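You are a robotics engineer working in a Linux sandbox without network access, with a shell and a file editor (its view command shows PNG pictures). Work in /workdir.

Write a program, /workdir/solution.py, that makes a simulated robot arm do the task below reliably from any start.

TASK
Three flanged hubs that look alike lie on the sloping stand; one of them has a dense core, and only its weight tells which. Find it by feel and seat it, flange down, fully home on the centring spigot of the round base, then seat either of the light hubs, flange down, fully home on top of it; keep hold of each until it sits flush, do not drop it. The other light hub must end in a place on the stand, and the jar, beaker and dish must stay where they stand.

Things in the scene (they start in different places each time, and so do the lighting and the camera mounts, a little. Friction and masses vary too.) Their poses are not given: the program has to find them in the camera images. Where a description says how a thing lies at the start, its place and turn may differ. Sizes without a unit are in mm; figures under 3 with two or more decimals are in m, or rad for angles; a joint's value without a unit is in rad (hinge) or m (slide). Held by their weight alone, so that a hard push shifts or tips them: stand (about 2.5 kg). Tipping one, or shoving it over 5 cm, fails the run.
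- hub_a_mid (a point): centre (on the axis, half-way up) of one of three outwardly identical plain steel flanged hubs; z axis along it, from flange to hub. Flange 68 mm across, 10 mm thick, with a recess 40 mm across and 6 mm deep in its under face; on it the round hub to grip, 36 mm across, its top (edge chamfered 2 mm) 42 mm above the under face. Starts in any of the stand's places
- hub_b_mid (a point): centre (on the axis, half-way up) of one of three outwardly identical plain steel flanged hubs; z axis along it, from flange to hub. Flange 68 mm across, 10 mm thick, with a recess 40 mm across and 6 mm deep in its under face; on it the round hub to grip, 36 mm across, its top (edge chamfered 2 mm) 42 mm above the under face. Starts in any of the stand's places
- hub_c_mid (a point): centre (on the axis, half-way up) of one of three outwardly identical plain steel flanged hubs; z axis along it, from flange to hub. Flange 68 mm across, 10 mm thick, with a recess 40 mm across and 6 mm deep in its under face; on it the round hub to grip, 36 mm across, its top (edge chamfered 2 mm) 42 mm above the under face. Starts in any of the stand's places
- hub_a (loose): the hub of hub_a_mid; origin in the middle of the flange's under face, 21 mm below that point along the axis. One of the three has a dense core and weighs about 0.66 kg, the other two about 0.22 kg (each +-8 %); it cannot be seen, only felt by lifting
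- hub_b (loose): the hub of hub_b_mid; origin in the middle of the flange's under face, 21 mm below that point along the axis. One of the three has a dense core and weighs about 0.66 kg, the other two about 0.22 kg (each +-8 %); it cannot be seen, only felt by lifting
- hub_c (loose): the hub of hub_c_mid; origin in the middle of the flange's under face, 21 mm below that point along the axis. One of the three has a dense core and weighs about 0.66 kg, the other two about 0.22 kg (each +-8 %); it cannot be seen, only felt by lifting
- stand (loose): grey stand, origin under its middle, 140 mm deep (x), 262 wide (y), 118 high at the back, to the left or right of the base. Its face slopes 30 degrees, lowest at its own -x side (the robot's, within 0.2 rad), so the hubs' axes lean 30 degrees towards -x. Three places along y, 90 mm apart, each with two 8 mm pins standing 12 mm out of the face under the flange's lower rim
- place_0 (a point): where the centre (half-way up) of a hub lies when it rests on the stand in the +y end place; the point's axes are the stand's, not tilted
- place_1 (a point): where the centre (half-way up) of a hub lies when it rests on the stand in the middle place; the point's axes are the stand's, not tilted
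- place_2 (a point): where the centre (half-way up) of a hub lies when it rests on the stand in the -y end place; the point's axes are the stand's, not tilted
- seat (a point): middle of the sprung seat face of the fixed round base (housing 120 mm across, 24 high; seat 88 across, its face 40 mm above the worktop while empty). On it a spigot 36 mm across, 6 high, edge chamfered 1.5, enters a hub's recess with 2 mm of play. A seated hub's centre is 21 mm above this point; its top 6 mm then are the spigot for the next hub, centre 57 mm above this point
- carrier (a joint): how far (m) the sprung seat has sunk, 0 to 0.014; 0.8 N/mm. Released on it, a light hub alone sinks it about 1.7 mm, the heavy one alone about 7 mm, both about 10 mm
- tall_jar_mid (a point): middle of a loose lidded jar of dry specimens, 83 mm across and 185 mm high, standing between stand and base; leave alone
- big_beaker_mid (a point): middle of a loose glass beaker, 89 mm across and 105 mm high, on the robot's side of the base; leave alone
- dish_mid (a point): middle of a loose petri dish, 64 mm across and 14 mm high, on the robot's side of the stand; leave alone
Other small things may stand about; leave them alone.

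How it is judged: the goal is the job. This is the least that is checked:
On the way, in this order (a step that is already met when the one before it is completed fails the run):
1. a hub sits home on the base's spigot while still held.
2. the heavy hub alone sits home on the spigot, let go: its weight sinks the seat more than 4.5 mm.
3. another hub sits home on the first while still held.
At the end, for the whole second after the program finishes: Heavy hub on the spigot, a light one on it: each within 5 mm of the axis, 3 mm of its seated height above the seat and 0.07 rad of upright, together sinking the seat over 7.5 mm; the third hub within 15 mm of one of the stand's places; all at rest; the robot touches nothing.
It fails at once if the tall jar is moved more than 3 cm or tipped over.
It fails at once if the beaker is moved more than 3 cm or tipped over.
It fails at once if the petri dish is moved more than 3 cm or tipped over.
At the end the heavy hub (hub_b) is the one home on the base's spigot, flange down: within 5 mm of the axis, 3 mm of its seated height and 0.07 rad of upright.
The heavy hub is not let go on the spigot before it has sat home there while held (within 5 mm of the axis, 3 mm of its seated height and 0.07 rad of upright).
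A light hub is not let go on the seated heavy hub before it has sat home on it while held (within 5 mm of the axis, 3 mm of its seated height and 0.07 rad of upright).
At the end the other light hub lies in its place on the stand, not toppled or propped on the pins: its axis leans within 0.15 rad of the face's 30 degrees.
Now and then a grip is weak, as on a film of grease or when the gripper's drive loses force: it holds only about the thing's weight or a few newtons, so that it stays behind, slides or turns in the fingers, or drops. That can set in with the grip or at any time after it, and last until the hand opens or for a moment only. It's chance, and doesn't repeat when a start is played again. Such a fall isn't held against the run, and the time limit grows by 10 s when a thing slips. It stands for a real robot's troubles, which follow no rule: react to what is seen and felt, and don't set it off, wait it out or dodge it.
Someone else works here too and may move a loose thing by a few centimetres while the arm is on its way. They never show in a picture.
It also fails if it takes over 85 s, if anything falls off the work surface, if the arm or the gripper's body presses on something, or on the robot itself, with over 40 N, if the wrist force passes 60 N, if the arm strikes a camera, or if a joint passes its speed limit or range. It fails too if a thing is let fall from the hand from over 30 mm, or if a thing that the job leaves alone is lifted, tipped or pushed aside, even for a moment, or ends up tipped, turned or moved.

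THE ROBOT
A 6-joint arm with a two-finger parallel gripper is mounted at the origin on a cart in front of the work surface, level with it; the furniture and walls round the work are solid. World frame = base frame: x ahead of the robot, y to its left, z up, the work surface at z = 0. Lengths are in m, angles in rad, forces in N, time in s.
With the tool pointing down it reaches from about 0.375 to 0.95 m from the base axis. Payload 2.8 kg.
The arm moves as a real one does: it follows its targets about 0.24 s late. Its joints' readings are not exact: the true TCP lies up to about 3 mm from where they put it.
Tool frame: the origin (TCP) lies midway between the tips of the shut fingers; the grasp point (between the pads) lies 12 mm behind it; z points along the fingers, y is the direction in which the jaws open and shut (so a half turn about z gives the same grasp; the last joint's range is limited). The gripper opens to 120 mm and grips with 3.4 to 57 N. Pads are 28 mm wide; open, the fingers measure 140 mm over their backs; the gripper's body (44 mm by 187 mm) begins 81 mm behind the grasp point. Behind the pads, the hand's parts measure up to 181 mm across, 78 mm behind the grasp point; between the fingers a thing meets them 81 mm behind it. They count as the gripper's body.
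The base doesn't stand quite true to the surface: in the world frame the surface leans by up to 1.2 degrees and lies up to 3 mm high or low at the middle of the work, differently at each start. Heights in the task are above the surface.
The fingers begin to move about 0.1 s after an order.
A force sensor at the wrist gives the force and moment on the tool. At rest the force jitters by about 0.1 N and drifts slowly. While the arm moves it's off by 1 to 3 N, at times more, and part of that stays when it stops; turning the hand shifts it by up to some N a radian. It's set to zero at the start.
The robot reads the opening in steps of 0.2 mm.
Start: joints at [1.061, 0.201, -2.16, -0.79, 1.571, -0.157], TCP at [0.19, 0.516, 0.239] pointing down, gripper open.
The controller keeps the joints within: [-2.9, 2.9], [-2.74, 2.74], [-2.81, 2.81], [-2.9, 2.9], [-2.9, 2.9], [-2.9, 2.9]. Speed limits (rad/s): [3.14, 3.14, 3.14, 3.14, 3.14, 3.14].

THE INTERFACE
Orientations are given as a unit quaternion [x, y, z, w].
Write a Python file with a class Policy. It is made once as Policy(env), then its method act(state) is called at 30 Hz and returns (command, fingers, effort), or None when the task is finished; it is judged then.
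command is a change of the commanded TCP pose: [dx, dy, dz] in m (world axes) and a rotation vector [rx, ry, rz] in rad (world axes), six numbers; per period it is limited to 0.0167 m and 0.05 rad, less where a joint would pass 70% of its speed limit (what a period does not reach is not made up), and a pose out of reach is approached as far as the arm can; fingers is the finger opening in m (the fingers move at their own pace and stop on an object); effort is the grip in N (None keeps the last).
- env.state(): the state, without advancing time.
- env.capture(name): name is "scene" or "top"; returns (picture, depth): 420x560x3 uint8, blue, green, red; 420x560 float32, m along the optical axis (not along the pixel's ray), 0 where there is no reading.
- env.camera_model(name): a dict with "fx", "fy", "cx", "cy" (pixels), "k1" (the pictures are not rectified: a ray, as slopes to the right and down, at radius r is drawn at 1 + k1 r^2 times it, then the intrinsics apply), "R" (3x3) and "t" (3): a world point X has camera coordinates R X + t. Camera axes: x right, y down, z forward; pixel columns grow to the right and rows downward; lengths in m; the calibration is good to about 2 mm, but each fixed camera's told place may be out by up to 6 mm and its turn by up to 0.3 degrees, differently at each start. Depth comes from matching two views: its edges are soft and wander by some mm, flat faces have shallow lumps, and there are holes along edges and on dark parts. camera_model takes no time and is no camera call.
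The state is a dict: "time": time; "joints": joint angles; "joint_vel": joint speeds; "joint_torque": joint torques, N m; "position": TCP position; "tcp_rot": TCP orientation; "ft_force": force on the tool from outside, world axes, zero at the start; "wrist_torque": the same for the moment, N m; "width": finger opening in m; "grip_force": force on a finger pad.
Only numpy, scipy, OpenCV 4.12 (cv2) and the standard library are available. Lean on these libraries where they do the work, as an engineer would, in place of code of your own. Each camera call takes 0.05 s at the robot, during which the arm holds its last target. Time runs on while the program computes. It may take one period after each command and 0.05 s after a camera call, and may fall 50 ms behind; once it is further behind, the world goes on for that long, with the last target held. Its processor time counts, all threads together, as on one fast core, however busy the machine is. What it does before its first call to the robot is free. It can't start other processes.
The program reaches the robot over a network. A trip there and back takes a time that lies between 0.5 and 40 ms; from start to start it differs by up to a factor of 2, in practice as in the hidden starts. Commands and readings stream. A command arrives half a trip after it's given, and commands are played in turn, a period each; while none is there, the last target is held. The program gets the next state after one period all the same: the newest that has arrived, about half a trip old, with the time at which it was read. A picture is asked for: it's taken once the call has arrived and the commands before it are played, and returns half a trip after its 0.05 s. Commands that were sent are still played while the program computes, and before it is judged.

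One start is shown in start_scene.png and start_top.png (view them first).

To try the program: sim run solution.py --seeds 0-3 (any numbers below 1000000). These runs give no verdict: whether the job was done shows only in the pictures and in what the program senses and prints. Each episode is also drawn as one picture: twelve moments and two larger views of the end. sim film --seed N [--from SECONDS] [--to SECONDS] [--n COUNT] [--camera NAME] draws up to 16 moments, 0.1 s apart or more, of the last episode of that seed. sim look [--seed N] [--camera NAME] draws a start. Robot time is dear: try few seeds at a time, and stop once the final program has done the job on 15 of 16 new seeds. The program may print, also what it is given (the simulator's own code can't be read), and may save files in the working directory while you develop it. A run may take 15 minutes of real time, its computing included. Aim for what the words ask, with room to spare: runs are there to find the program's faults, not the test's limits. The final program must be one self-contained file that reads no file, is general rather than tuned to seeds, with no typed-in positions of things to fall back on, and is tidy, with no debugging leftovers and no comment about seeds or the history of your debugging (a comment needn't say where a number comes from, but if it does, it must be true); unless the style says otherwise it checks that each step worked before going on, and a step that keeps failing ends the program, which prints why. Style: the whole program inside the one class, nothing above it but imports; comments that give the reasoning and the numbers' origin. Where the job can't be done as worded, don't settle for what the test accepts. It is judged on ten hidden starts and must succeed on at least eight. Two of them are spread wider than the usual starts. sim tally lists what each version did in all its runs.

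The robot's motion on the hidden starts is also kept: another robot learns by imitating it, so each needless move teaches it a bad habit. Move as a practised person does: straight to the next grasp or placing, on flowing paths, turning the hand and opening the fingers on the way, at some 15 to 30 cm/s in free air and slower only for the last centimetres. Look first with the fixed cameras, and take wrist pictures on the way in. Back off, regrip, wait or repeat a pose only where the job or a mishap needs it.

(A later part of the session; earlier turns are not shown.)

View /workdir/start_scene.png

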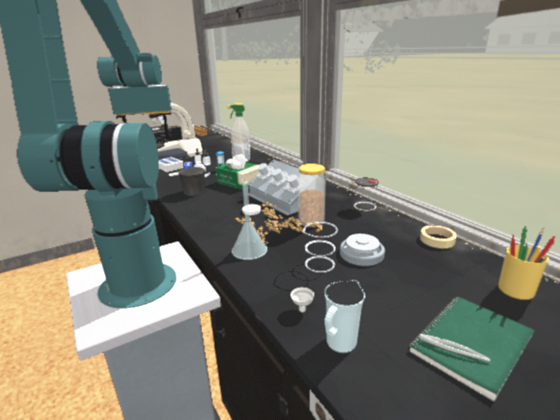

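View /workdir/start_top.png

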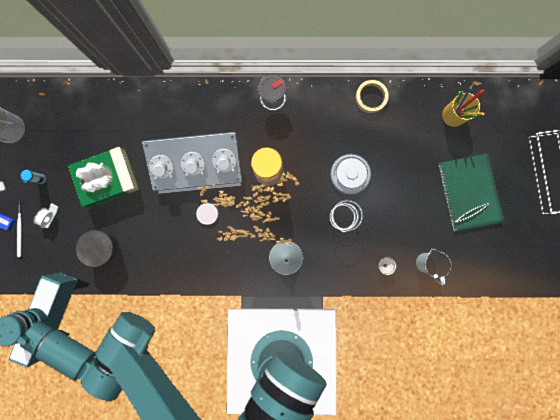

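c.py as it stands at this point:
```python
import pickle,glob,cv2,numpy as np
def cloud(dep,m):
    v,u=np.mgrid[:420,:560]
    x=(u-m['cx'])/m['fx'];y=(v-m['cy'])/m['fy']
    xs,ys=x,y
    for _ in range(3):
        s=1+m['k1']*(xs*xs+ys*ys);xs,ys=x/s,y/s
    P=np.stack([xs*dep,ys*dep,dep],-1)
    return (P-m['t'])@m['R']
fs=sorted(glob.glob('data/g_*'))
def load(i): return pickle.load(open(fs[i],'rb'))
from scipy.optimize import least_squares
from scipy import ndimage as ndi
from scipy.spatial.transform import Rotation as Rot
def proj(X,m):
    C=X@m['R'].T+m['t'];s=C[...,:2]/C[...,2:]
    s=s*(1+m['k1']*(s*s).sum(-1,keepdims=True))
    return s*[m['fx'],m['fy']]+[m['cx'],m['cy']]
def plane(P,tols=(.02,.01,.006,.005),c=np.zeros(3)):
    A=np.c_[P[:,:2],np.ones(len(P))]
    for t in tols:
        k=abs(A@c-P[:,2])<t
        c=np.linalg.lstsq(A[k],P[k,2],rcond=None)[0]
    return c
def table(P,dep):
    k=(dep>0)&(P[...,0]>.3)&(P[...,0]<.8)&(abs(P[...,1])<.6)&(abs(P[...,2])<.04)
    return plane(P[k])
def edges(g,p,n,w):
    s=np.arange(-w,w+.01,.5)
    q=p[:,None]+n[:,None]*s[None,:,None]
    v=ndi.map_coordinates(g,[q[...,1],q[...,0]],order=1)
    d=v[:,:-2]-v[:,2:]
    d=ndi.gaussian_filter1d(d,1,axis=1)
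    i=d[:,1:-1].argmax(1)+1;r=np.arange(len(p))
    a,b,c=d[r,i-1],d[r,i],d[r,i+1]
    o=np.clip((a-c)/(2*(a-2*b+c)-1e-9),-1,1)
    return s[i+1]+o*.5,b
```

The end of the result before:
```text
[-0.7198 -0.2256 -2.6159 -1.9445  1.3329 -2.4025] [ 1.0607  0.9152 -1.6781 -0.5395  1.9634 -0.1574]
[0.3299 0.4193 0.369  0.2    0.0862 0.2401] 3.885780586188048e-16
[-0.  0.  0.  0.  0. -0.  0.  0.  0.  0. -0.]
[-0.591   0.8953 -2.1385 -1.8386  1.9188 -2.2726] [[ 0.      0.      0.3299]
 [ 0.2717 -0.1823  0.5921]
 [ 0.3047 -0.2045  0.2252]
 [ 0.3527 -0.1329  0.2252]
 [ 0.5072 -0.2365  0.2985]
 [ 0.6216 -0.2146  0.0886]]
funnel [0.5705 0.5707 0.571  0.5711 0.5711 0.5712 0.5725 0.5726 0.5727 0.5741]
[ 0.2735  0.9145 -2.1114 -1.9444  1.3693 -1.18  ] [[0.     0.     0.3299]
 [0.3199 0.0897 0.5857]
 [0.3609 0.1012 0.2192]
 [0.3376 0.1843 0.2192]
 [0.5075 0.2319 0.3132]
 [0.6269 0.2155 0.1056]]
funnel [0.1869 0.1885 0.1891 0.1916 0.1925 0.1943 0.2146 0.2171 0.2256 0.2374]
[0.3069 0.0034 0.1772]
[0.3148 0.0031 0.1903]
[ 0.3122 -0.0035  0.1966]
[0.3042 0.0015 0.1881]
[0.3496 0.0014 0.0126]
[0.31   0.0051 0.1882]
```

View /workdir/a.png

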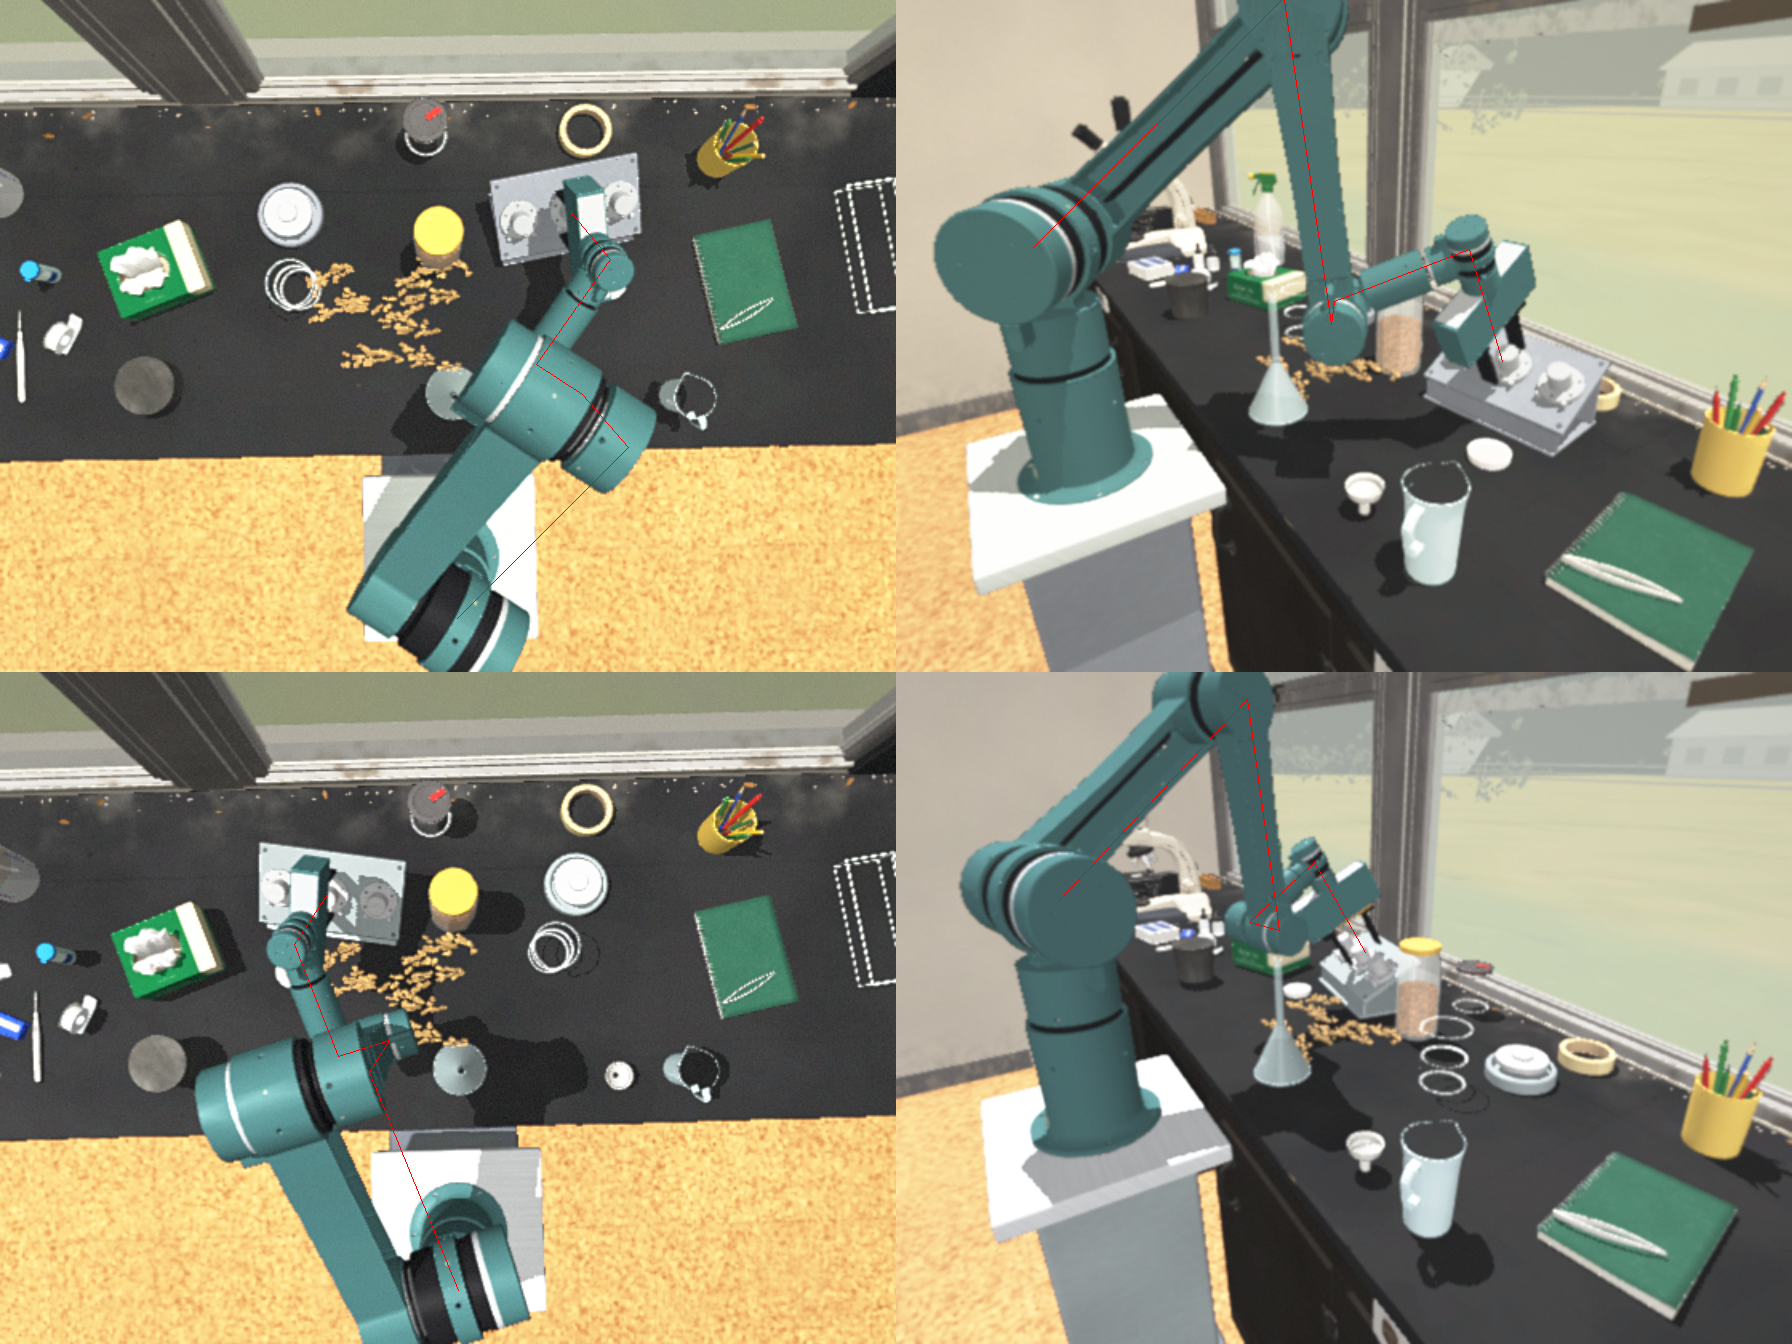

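```bash
cd /workdir; cat > p_head.py <<'E'
import cv2
import numpy as np
from scipy import ndimage
from scipy.interpolate import BSpline
from scipy.spatial import cKDTree
from scipy.spatial.transform import Rotation, Slerp


class Policy:
E
cat > p_see.py <<'E'
    # Measured in the cameras' pictures, over several starts.
    FACE_HEIGHT = 0.083                        # middle of the stand's face above the worktop
    FACE = np.array([0.070, 0.070, 0.131])     # from there to its upper, lower and side edges
    PLACE_X = -0.007                           # from there up the slope to a resting hub's axis
    PANEL = np.array([0.019, 0.090, 0.170])    # white panel on the hand: half sizes, distance behind the TCP
    BODY = np.array([0.022, 0.0935, 0.093, 0.170])  # the hand's box: half sizes, front and back behind the TCP
    BASE_RADIUS = 0.060

    # Layout of the estimate: each camera's error (turn, shift), the worktop (two slopes, height at
    # MIDDLE), the stand (x, y, yaw), the base (x, y), and the true TCP less the reported one.
    CAMERA = {"top": slice(0, 6), "scene": slice(6, 12)}
    TABLE, STAND, BASE, HAND = slice(12, 15), slice(15, 18), slice(18, 20), slice(20, 23)
    MIDDLE = np.array([0.55, 0.0])
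    CELL = 0.004                               # of the height map, a little over a top pixel (3 mm)
    MAP_CORNER, MAP_SHAPE = np.array([0.16, -0.76]), (200, 380)

    # ---------------------------------------------------------------- seeing

    def setup_vision(self):
        self.models = {name: self.env.camera_model(name) for name in self.CAMERA}
        self.rays = {}
        row, col = np.mgrid[:420, :560]
        for name, m in self.models.items():
            drawn = np.stack([(col - m["cx"]) / m["fx"], (row - m["cy"]) / m["fy"]], -1)
            # k1 is so small that one step undoes it.
            slopes = drawn / (1 + m["k1"] * (drawn ** 2).sum(-1, keepdims=True))
            self.rays[name] = np.dstack([slopes, np.ones(row.shape)]).astype(np.float32)
        # Spreads are about half the bounds that the task gives.
        self.x = np.zeros(23)
        self.cov = np.diag(np.r_[([0.0025] * 3 + [0.003] * 3) * 2, 0.012, 0.012, 0.002,
                                 0.01, 0.01, 0.05, 0.01, 0.01, [0.0012] * 3] ** 2)
        self.last_seen_at = None

    def camera(self, name, x):
        """Rotation (world to camera) and centre of a camera, with the errors in x taken out."""
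        m, error = self.models[name], x[self.CAMERA[name]]
        return m["R"] @ cv2.Rodrigues(error[:3])[0], error[3:] - m["R"].T @ m["t"]

    def project(self, name, points, x):
        """Pixels and depths of world points."""
        m = self.models[name]
        turn, centre = self.camera(name, x)
        local = (points - centre) @ turn.T
        slopes = local[..., :2] / local[..., 2:]
        slopes = slopes * (1 + m["k1"] * (slopes ** 2).sum(-1, keepdims=True))
        return slopes * (m["fx"], m["fy"]) + (m["cx"], m["cy"]), local[..., 2]

    def cloud(self, name, depth):
        """World points of a depth picture, over the bench only."""
        turn, centre = self.camera(name, self.x)
        points = (self.rays[name] * depth[..., None]).reshape(-1, 3) @ turn.astype(np.float32) + centre
        return points[(depth.ravel() > 0) & (points[:, 2] > -0.05) & (points[:, 0] > 0.24) & (points[:, 0] < 0.86)]

    def on_table(self, xy, yaw, x):
        """Axes and origin of a frame lying on the worktop."""
        sx, sy, height = x[self.TABLE]
        turn = cv2.Rodrigues(np.array([sy, -sx, 0.0]))[0] @ cv2.Rodrigues(np.array([0.0, 0.0, yaw]))[0]
        return turn, np.r_[xy, height + (xy - self.MIDDLE) @ (sx, sy)]

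    def face(self, x):
        """Axes (x up the slope, z along the hubs) and middle of the stand's face."""
        turn, origin = self.on_table(x[self.STAND][:2], x[self.STAND][2], x)
        return turn @ cv2.Rodrigues(np.array([0.0, -np.pi / 6, 0.0]))[0], origin + turn[:, 2] * self.FACE_HEIGHT

    def fit_plane(self, points):
        """Slopes and height of the worktop in a cloud; what stands on it is trimmed away in steps."""
        points = points[::7]
        points = points[(abs(points[:, 1]) < 0.6) & (abs(points[:, 0] - self.MIDDLE[0]) < 0.25)]
        basis = np.c_[points[:, :2] - self.MIDDLE, np.ones(len(points))]
        plane = np.zeros(3)
        for tolerance in (0.025, 0.012, 0.007, 0.006):
            near = abs(basis @ plane - points[:, 2]) < tolerance
            plane = np.linalg.lstsq(basis[near], points[near, 2], rcond=None)[0]
        return plane

    def heights(self, points):
        """A cloud with z as the height above the worktop seen in it, which cancels the depth's bias."""
        plane = self.fit_plane(points)
        return np.c_[points[:, :2], points[:, 2] - (points[:, :2] - self.MIDDLE) @ plane[:2] - plane[2]]

    def height_map(self, depth):
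        """Heights seen from above; NaN where nothing was read or the arm is in the way."""
        points = self.heights(self.cloud("top", depth))
        cells = np.rint((points[:, :2] - self.MAP_CORNER) / self.CELL).astype(int)
        keep = (cells >= 0).all(1) & (cells < self.MAP_SHAPE).all(1) & (points[:, 2] < 0.15)
        index, size = np.ravel_multi_index(cells[keep].T, self.MAP_SHAPE), np.prod(self.MAP_SHAPE)
        count = np.bincount(index, minlength=size)
        mean = np.bincount(index, points[keep, 2], size) / np.where(count, count, np.nan)
        return mean.reshape(self.MAP_SHAPE).astype(np.float32)

    def match(self, heights, shape, centre, reach, yaws, stride):
        """Best (x, y, yaw) near centre for a shape given as (x, y, height) samples, and its score:
        1 if every sample agrees with the height map, 0 if all are hidden, -1 if none agrees."""
        span = [np.arange(-int(r / self.CELL), int(r / self.CELL) + 1, stride) for r in reach]
        spots = np.stack(np.meshgrid(*span), -1).reshape(-1, 2)
        spots += np.rint((centre - self.MAP_CORNER) / self.CELL).astype(int)
        best = (None, -np.inf)
        for yaw in yaws:
            offsets = Rotation.from_euler("z", yaw).apply(shape)[:, :2]
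            offsets = np.rint(offsets / self.CELL).astype(int)
            stride_of = (self.MAP_SHAPE[1], 1)
            seen = heights.take((spots @ stride_of)[:, None] + offsets @ stride_of, mode="clip")
            score = np.nansum(1 - np.minimum(abs(seen - shape[:, 2].astype(np.float32)) / 0.012, 2), 1) / len(shape)
            if score.max() > best[1]:
                best = (np.r_[spots[score.argmax()] * self.CELL + self.MAP_CORNER, yaw], score.max())
        return best

    def stand_shape(self):
        """The face above and below the hubs, and bare worktop round it."""
        face = [(u * np.cos(np.pi / 6), y, self.FACE_HEIGHT + u / 2)
                for u in (-0.058, 0.040, 0.058) for y in np.linspace(-0.12, 0.12, 9)]
        face += [(u * np.cos(np.pi / 6), y, self.FACE_HEIGHT + u / 2)
                 for u in (-0.04, 0.025) for y in (-0.123, 0.123)]
        around = [(u, y, 0.0) for u in np.linspace(-0.05, 0.05, 5) for y in (-0.146, 0.146)]
        around += [(-0.083, y, 0.0) for y in np.linspace(-0.12, 0.12, 7)]
        return np.array(face + around)

    @staticmethod
    def rings(*profile):
        """Samples of a round thing from (radius, height) pairs."""
        angles = np.arange(12) * np.pi / 6
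        return np.array([(r * np.cos(a), r * np.sin(a), h) for r, h in profile for a in angles])

    def outline(self, part, name, x, hand):
        """World points along the edges of a part that show well in a camera, and the edges' directions,
        which run anticlockwise round the part as the camera sees it."""
        eye = self.camera(name, self.x)[1]
        if part == "base":
            # A cylinder's outline is its far upper rim and its near lower one.
            turn, origin = self.on_table(x[self.BASE], 0.0, x)
            away = self.x[self.BASE] - eye[:2]
            angle = (np.arange(48) + 0.5) * np.pi / 24
            far = np.cos(angle) > 0
            if name == "scene":  # the seat hides the middle of the far rim
                angle, far = angle[np.cos(angle) < 0.5], far[np.cos(angle) < 0.5]
            angle = angle + np.arctan2(away[1], away[0])
            points = np.c_[self.BASE_RADIUS * np.cos(angle), self.BASE_RADIUS * np.sin(angle), 0.024 * far]
            return points @ turn.T + origin, np.c_[-np.sin(angle), np.cos(angle), 0 * angle] @ turn.T
        if part == "stand":
            turn, origin = self.face(x)
            up, down, side = self.FACE
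            a, b, c, d = (up, -side, 0), (up, side, 0), (-down, side, 0), (-down, -side, 0)
            # From above the foot plate blurs the lower edge; from the side the window sill blurs the upper.
            lines, count = [(b, c), (d, a), (a, b) if name == "top" else (c, d)], 24
        else:
            turn, origin = hand[1], hand[0] + x[self.HAND]
            if name == "top":
                # The two ends of the white panel, which stick out from under the wrist.
                w, l, back = self.PANEL
                lines, count = [], 10
                for s in (1, -1):
                    corners = [(-s * w, s * 0.04, -back), (-s * w, s * l, -back),
                               (s * w, s * l, -back), (s * w, s * 0.04, -back)]
                    lines += list(zip(corners, corners[1:]))
            else:
                # The box's outline, but for the edges of its back face, which the white panel blurs.
                w, l, front, back = self.BODY
                eye = turn.T @ (eye - hand[0])
                corners = np.array([(w, -l), (w, l), (-w, l), (-w, -l)])
                facing = [eye[0] > 0.022, eye[1] > 0.094, eye[0] < -0.022, eye[1] < -0.094]
                lines, count = [], 14
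                for i in range(4):
                    here, onward = np.r_[corners[i], -front], np.r_[corners[(i + 1) % 4], -front]
                    if facing[i] and eye[2] < -0.093:
                        lines.append((onward, here))
                    if facing[i] != facing[i - 1]:
                        behind = np.r_[corners[i], -back]
                        lines.append((here, behind) if facing[i] else (behind, here))
        lines = np.array(lines, float)
        along = lines[:, 1] - lines[:, 0]
        points = lines[:, :1] + along[:, None] * np.linspace(0.1, 0.9, count)[:, None]
        along = np.repeat(along / np.linalg.norm(along, axis=1, keepdims=True), count, 0)
        return points.reshape(-1, 3) @ turn.T + origin, along @ turn.T

    @staticmethod
    def contrast(part, name, picture):
        """The channel in which a part is brighter than its surroundings."""
        blue, green, red = cv2.split(picture.astype(np.float32))
        if part != "hand":
            return blue  # steel against a black bench and brown crumbs
        return red if name == "top" else 3 * (np.minimum(blue, green) - red)  # white on teal; teal on anything

    @staticmethod
    def edge_slopes(channel, pixels, normals):
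        """How fast a channel darkens outwards at some pixels, per pixel."""
        def at(p):
            return ndimage.map_coordinates(channel, [p[..., 1], p[..., 0]], order=1, mode="nearest")
        return (at(pixels - 0.6 * normals) - at(pixels + 0.6 * normals)) / 1.2

    def find_edges(self, part, name, shot, hand, reach):
        """Where a part's outline really is in a picture, at most `reach` pixels from where it is expected.
        Returns which outline points were found, their pixels and their outward normals."""
        picture, depth = shot
        points, along = self.outline(part, name, self.x, hand)
        pixels, distance = self.project(name, points, self.x)
        tangent = self.project(name, points + 0.001 * along, self.x)[0] - pixels
        normals = tangent[:, ::-1] * (-1, 1) / np.linalg.norm(tangent, axis=1, keepdims=True)
        # A point is hidden if something well in front of it is read within two pixels.
        nearest = cv2.erode(np.where(depth > 0, depth, np.float32(9)), np.ones((5, 5)))
        visible = ndimage.map_coordinates(nearest, pixels.T[::-1], order=0) > distance - 0.045
        pixels, normals = pixels[visible], normals[visible]
        channel = self.contrast(part, name, picture)
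        if reach and visible.any():
            # The whole outline is shifted first, so that single points do not catch on neighbouring edges.
            shifts = np.mgrid[-reach:reach + 1, -reach:reach + 1].reshape(2, -1).T
            slopes = self.edge_slopes(channel, pixels + shifts[:, None], normals)
            score = np.tanh(slopes / 40).mean(1) - 0.002 * np.hypot(*shifts.T)
            pixels = pixels + shifts[score.argmax()]
        steps = np.arange(-2, 2.01, 0.25)
        slopes = self.edge_slopes(channel, pixels[:, None] + steps[:, None] * normals[:, None], normals[:, None])
        peak = slopes.max(1, keepdims=True)
        found = (peak[:, 0] > 15) & (abs(steps[slopes.argmax(1)]) < 1.7)
        weight = np.maximum(slopes - 0.6 * peak, 0)[found]
        offset = weight @ steps / weight.sum(1)
        return np.flatnonzero(visible)[found], pixels[found] + offset[:, None] * normals[found], normals[found]

    def update(self, residual, prior):
        """One Kalman step from prior = (estimate, covariance), linearised about the present estimate.
        The residuals are in units of their noise; outliers are weighted down."""
        r = residual(self.x)
        jacobian = np.stack([residual(self.x + 1e-5 * unit) - r for unit in np.eye(len(self.x))], 1) / 1e-5
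        information, step, weight = np.linalg.inv(prior[1]), np.zeros(len(self.x)), np.ones(len(r))
        for _ in range(6):
            total = information + jacobian.T @ (jacobian * weight[:, None])
            step = np.linalg.solve(total, information @ (prior[0] - self.x) - jacobian.T @ (weight * r))
            weight = 1 / (1 + (2 * (r + jacobian @ step)) ** 2)
        self.x, self.cov = self.x + step, np.linalg.inv(total)

    def fit_table(self, name, depth):
        """Ties a camera's tilt to the worktop's. Depth is biased by some mm, so its height counts for little."""
        plane = self.fit_plane(self.cloud(name, depth))
        spots = np.array([(0.0, 0.0), (0.3, 0.0), (0.0, 0.3)])
        turn, centre = self.camera(name, self.x)
        local = (np.c_[spots + self.MIDDLE, spots @ plane[:2] + plane[2]] - centre) @ turn.T

        def residual(x):
            turn, centre = self.camera(name, x)
            points = local @ turn + centre
            off = points[:, 2] - np.c_[points[:, :2] - self.MIDDLE, np.ones(3)] @ x[self.TABLE]
            return np.r_[off[0] / 0.006, (off[1:] - off[0]) / 0.0008]
        self.update(residual, (self.x, self.cov))

    def fit_edges(self, name, shot, parts, hand, reach):
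        """Corrects the estimate from the parts' outlines in one picture; returns how many points each gave.
        Neighbouring points share their errors, so each is trusted to one pixel only."""
        prior = (self.x, self.cov)
        for search in (reach, 0):
            edges = {part: self.find_edges(part, name, shot, hand, search) for part in parts}
            used = {part: edge for part, edge in edges.items() if len(edge[0]) >= 10}

            def residual(x):
                return np.concatenate([
                    ((self.project(name, self.outline(part, name, x, hand)[0][index], x)[0] - pixels) * normals).sum(1)
                    for part, (index, pixels, normals) in used.items()])
            if used:
                self.update(residual, prior)
        return {part: len(edge[0]) for part, edge in edges.items()}

    def loosen(self, block, spread):
        """Lets a part of the estimate change by about this much."""
        self.cov = self.cov.copy()
        self.cov[block, block] += np.diag(np.square(spread))

    def survey(self, shots, hand):
        """First look: finds the stand and the base, and registers both cameras to the hand."""
        for name, shot in shots.items():
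            self.fit_table(name, shot[1])
        heights = self.height_map(shots["top"][1])
        stand, score = self.match(heights, self.stand_shape(), self.MIDDLE, (0.22, 0.48), np.linspace(-0.3, 0.3, 7), 2)
        base, base_score = self.match(heights, self.rings((0.012, 0.043), (0.033, 0.039), (0.053, 0.024), (0.072, 0.0)),
                                      self.MIDDLE, (0.24, 0.5), [0.0], 1)
        self.x[self.STAND], self.x[self.BASE] = stand, base[:2]
        self.dbg = (score, base_score)
        if min(score, base_score) < 0.35:
            return False
        counts = self.fit_edges("top", shots["top"], ("stand", "base", "hand"), hand, 6)
        self.fit_edges("scene", shots["scene"], ("stand", "base", "hand"), hand, 6)
        self.last_seen_at = hand[0]
        return min(counts["stand"], counts["base"]) >= 15
E
cat > t1.py <<'E'
from c import *
import time
np.set_printoptions(precision=1,suppress=True,linewidth=200)
exec(open('p_head.py').read()+open('p_see.py').read())
class Env:
    def __init__(s,m):s.m=m
    def camera_model(s,n):return s.m[n]
def mk(m):
    p=Policy();p.env=Env(m);p.setup_vision();return p
hp=lambda st:(st['position'],Rot.from_quat(st['tcp_rot']).as_matrix())
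def draw(p,name,shot,hand,parts,c,Z=4,S=110):
    u0=np.round(p.project(name,c,p.x)[0]).astype(int)-S//2
    im=cv2.copyMakeBorder(shot[0],S,S,S,S,0)[u0[1]+S:u0[1]+2*S,u0[0]+S:u0[0]+2*S];im=cv2.resize(im,None,fx=Z,fy=Z,interpolation=cv2.INTER_CUBIC)
    for part in parts:
        for u in p.project(name,p.outline(part,name,p.x,hand)[0],p.x)[0]: cv2.circle(im,tuple(((u-u0+.5)*Z).astype(int)),1,(0,0,255),-1)
        for u in p.find_edges(part,name,shot,hand,0)[1]: cv2.circle(im,tuple(((u-u0+.5)*Z).astype(int)),1,(0,255,0),-1)
    return im
if __name__=='__main__':
  for i in range(6):
    d=load(i);p=mk({n:d[n+'_m'] for n in('top','scene')});t=time.time()
    ok=p.survey({n:d[n][0] for n in('top','scene')},hp(d['st']));print(ok,p.dbg,time.time()-t,p.x*1e3)
  rows=[]
  for f in sorted(glob.glob('data/e_*')):
    d=pickle.load(open(f,'rb'));p=mk(d['m']);ims=[]
    for k,(tag,st,top,sc) in enumerate(d['pics']):
        sh={'top':top,'scene':sc};h=hp(st);t=time.time()
        if k==0:r=p.survey(sh,h)
        else:
            p.loosen(p.HAND,[.0007]*3);r=[list(p.fit_edges(n,sh[n],('stand','base','hand'),h,4).values()) for n in sh]
        print('%-6s'%tag,r,'%.3f'%(time.time()-t),p.x*1e3)
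        if tag in('start','in','low2'):
            rows.append([draw(p,n,sh[n],h,('stand','base','hand'),h[0]+[0,0,.08]) for n in sh])
  cv2.imwrite('a.png',np.vstack([np.hstack(rows[i]+rows[i+3]) for i in range(3)]))
E
OMP_NUM_THREADS=1 python3 t1.py
```

View /workdir/a.png

```text
True (np.float32(0.6010531), np.float32(0.74011564)) 0.9336962699890137 [   0.2   -0.2    0.1    1.2   -0.3   -0.5    1.7    0.8    1.6    0.8   -4.2    0.    16.2   -0.5   -1.5  595.4 -316.3   32.4  589.2  154.4   -0.3    0.7    0.6]
True (np.float32(0.6946263), np.float32(0.72287625)) 0.4576139450073242 [   3.9    2.3   -0.5    1.7   -5.2    1.     3.2    0.4   -0.2    0.6    2.5   -2.6  -13.4   -1.2   -3.   637.4 -222.8  180.6  639.5  280.3   -0.4    0.7    1.3]
True (np.float32(0.61866635), np.float32(0.72949904)) 0.9280529022216797 [   1.8   -1.2   -1.3   -1.5   -2.9   -1.6    5.8    0.2   -0.9   -0.6   -0.7   -4.2   -4.2   10.6   -1.5  535.6  239.8 -189.8  536.4 -206.7    0.5    0.8    1.5]
True (np.float32(0.5552453), np.float32(0.73539764)) 0.33890700340270996 [   2.    -1.1   -0.7   -2.1   -1.7   -2.7    3.8    0.6    2.1    3.3   -0.    -2.1    4.7   14.    -1.8  637.6  211.6 -157.1  646.9 -244.7   -0.1    0.5    1.4]
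True (np.float32(0.6286283), np.float32(0.7298269)) 0.5567286014556885 [   1.8   -1.     3.7   -2.3   -2.     0.2    2.9    1.7   -0.8    5.2    0.3    0.5   -2.6   14.4   -4.1  447.9 -202.8  -88.9  486.1  302.    -0.4    0.3    1.4]
True (np.float32(0.6480493), np.float32(0.639877)) 0.38877177238464355 [   1.6    1.4   -1.2    0.8   -1.9   -0.     3.2   -0.3    2.6    1.    -3.3   -2.8  -14.8   -7.3   -1.4  575.   168.5 -171.8  552.8 -319.6   -0.4    1.     1. ]
start  True 0.325 [   3.8    2.4   -0.6    1.7   -5.1    1.     3.2    0.4   -0.1    0.6    2.6   -2.6  -13.7   -1.3   -3.1  637.6 -222.7  180.5  639.6  280.6   -0.4    0.8    1.4]
up     [[71, 36, 39], [39, 31, 55]] 0.222 [   3.5    1.8   -0.9    2.8   -5.5    1.4    3.6    1.4   -0.2   -0.6    2.1   -2.7  -13.1   -1.8   -3.3  638.  -222.6  180.9  639.9  280.7    0.2    0.8    1.6]
hover  [[67, 36, 20], [39, 29, 52]] 0.161 [   3.2    2.4   -5.3    3.8   -4.6   -0.1    3.5    1.4   -0.2   -0.6    2.9   -2.4  -13.4   -1.3   -3.8  640.6 -220.1  185.8  640.5  282.9   -0.7   -0.1    2. ]
pre    [[71, 38, 30], [36, 16, 56]] 0.155 [   2.7    2.9   -6.1    3.6   -4.6   -0.6    3.5    1.7   -0.3   -0.5    2.9   -2.4  -13.3   -0.4   -4.1  641.3 -219.3  187.1  640.8  283.7   -1.6   -0.5    2.1]
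in     [[71, 36, 30], [30, 0, 56]] 0.218 [   2.6    3.    -6.2    3.6   -4.7   -0.6    3.5    1.7   -0.1   -0.7    2.9   -2.3  -13.4   -0.2   -4.2  641.4 -219.2  187.3  640.9  283.8   -1.8   -0.5    2. ]
lift   [[71, 36, 30], [31, 7, 56]] 0.187 [   2.5    3.1   -6.2    3.5   -4.8   -0.7    3.5    1.7    0.1   -0.9    2.9   -2.2  -13.5    0.1   -4.3  641.5 -219.1  187.4  641.   283.9   -1.9   -0.4    2.2]
lift2  [[71, 36, 31], [38, 21, 56]] 0.253 [   2.5    3.2   -6.     3.4   -4.7   -0.8    3.5    1.6    0.3   -1.1    2.8   -2.   -13.7    0.4   -4.4  641.5 -219.1  187.3  641.   283.9   -2.    -0.7    2.2]
lift3  [[39, 37, 13], [42, 30, 43]] 0.232 [   2.4    3.2   -5.9    3.3   -4.9   -0.7    3.4    1.7    0.    -0.8    2.9   -2.3  -13.6    0.1   -4.3  641.3 -219.2  187.   641.   283.9   -1.8   -0.8    3.1]
over   [[71, 13, 12], [38, 28, 55]] 0.160 [   2.3    3.2   -6.     3.4   -4.9   -0.8    3.3    1.8   -0.1   -0.7    2.9   -2.4  -13.7    0.3   -4.2  641.4 -219.   187.2  641.   284.    -1.2   -0.3    3. ]
low    [[71, 13, 20], [39, 29, 54]] 0.160 [   2.6    3.1   -6.4    3.6   -4.5   -1.     3.3    1.5   -0.2   -0.6    2.9   -2.2  -14.1    0.3   -4.3  641.4 -218.9  187.6  640.8  284.1    0.2    0.     2.9]
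low2   [[71, 14, 22], [37, 32, 54]] 0.205 [   2.8    2.9   -6.6    3.7   -4.2   -1.2    3.3    1.2   -0.1   -0.6    2.9   -2.1  -14.5    0.4   -4.3  641.4 -218.8  187.9  640.6  284.1    1.3    0.3    2.8]
press  [[71, 14, 21], [38, 32, 52]] 0.180 [   2.9    2.9   -6.7    3.8   -4.1   -1.2    3.3    1.1    0.    -0.7    3.    -2.   -14.7    0.4   -4.3  641.3 -218.8  188.   640.5  284.1    1.7    0.4    2.7]
open   [[72, 12, 20], [38, 30, 53]] 0.168 [   3.     2.9   -6.7    3.8   -4.1   -1.2    3.4    1.1    0.1   -0.8    3.    -2.   -14.9    0.4   -4.4  641.3 -218.8  188.   640.5  284.1    1.7    0.5    2.7]
away   [[71, 24, 20], [38, 27, 56]] 0.206 [   2.9    3.2   -6.8    3.4   -4.1   -1.3    3.3    1.1    0.2   -0.8    3.1   -2.   -15.     0.4   -4.4  641.4 -218.7  188.   640.6  284.2    2.4    0.9    2.6]
start  True 0.456 [   1.9   -1.1   -0.7   -2.1   -1.7   -2.8    4.     0.6    1.9    3.2   -0.1   -2.1    4.9   14.4   -1.8  637.5  211.7 -156.4  646.8 -244.7   -0.1    0.5    1.5]
up     [[72, 38, 32], [18, 32, 42]] 0.191 [   2.2   -0.8   -0.7   -2.7   -1.    -3.8    4.1    0.7    2.     2.7    0.4   -2.4    5.    14.4   -2.3  637.2  212.1 -157.5  646.6 -244.1    0.7    0.2    2. ]
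hover  [[67, 39, 19], [19, 32, 40]] 0.284 [   2.4   -0.7   -1.4   -2.6   -0.3   -4.     3.7    0.5    2.1    2.5   -0.3   -2.6    4.9   15.1   -3.   637.4  212.7 -156.8  647.2 -243.8    0.3    0.2    2.7]
pre    [[72, 39, 19], [16, 32, 39]] 0.259 [   2.6   -0.3   -2.    -2.7    0.    -3.9    3.6    1.2    2.3    2.1   -0.7   -2.6    5.3   15.5   -3.1  637.8  212.9 -156.5  648.  -243.7   -0.5    0.4    2.3]
in     [[70, 40, 23], [12, 32, 33]] 0.266 [   2.8    0.1   -2.4   -2.8    0.3   -3.7    3.7    1.7    2.5    1.8   -1.1   -2.6    5.6   15.9   -3.2  638.1  213.1 -156.4  648.7 -243.7   -1.4    0.8    1.9]
lift   [[72, 40, 30], [7, 32, 36]] 0.233 [   2.7    0.2   -2.6   -2.7    0.1   -3.6    3.8    1.8    2.4    1.7   -1.3   -2.5    5.8   16.4   -3.3  638.4  213.3 -156.3  649.  -243.6   -2.7    1.1    1.6]
lift2  [[72, 40, 30], [9, 32, 37]] 0.245 [   2.5    0.1   -2.7   -2.4   -0.1   -3.6    3.9    1.7    2.4    1.5   -1.4   -2.4    5.7   16.8   -3.3  638.4  213.4 -156.3  649.1 -243.5   -3.7    1.2    1.5]
lift3  [[42, 40, 10], [11, 32, 37]] 0.283 [   2.6    0.    -3.    -2.3    0.    -3.7    3.9    2.     2.3    1.6   -1.3   -2.4    5.8   16.7   -3.2  638.4  213.4 -156.3  649.2 -243.4   -3.4    0.3    2.7]
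over   [[72, 15, 12], [17, 32, 43]] 0.267 [   2.4    0.1   -2.3   -2.5   -0.3   -3.9    4.2    2.3    2.7    1.4   -0.3   -2.4    5.9   16.1   -2.8  638.2  213.  -157.3  648.6 -243.5   -2.6   -0.4    2.7]
low    [[72, 14, 11], [20, 32, 52]] 0.272 [   2.4   -0.    -2.1   -2.4   -0.2   -4.     4.2    2.3    3.5    0.4   -0.2   -2.4    5.9   16.3   -3.   638.3  213.  -157.4  648.6 -243.6   -1.5   -0.5    2.8]
low2   [[72, 14, 16], [18, 32, 54]] 0.261 [   2.6   -0.1   -2.    -2.3    0.    -4.1    4.2    2.3    4.3   -0.6   -0.3   -2.1    5.8   16.5   -3.3  638.4  213.  -157.4  648.7 -243.7   -0.2   -0.4    2.9]
press  [[72, 15, 25], [18, 32, 56]] 0.271 [   2.7   -0.1   -1.9   -2.2    0.3   -4.3    4.2    2.     5.1   -1.6   -0.4   -1.8    5.6   16.8   -3.5  638.5  213.  -157.4  648.7 -243.8    1.1   -0.3    2.6]
open   [[72, 17, 26], [19, 29, 56]] 0.294 [   2.8   -0.1   -1.7   -2.2    0.5   -4.6    4.3    1.8    5.6   -2.2   -0.4   -1.4    5.4   16.9   -3.7  638.5  213.1 -157.5  648.8 -243.8    2.1   -0.2    2.3]
away   [[72, 14, 22], [15, 32, 55]] 0.261 [   3.     0.4   -1.6   -2.6    0.9   -4.9    4.3    1.7    6.    -2.7   -0.6   -1.2    5.5   17.1   -3.9  638.6  213.2 -157.6  649.  -243.8    3.    -0.3    2.7]
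```

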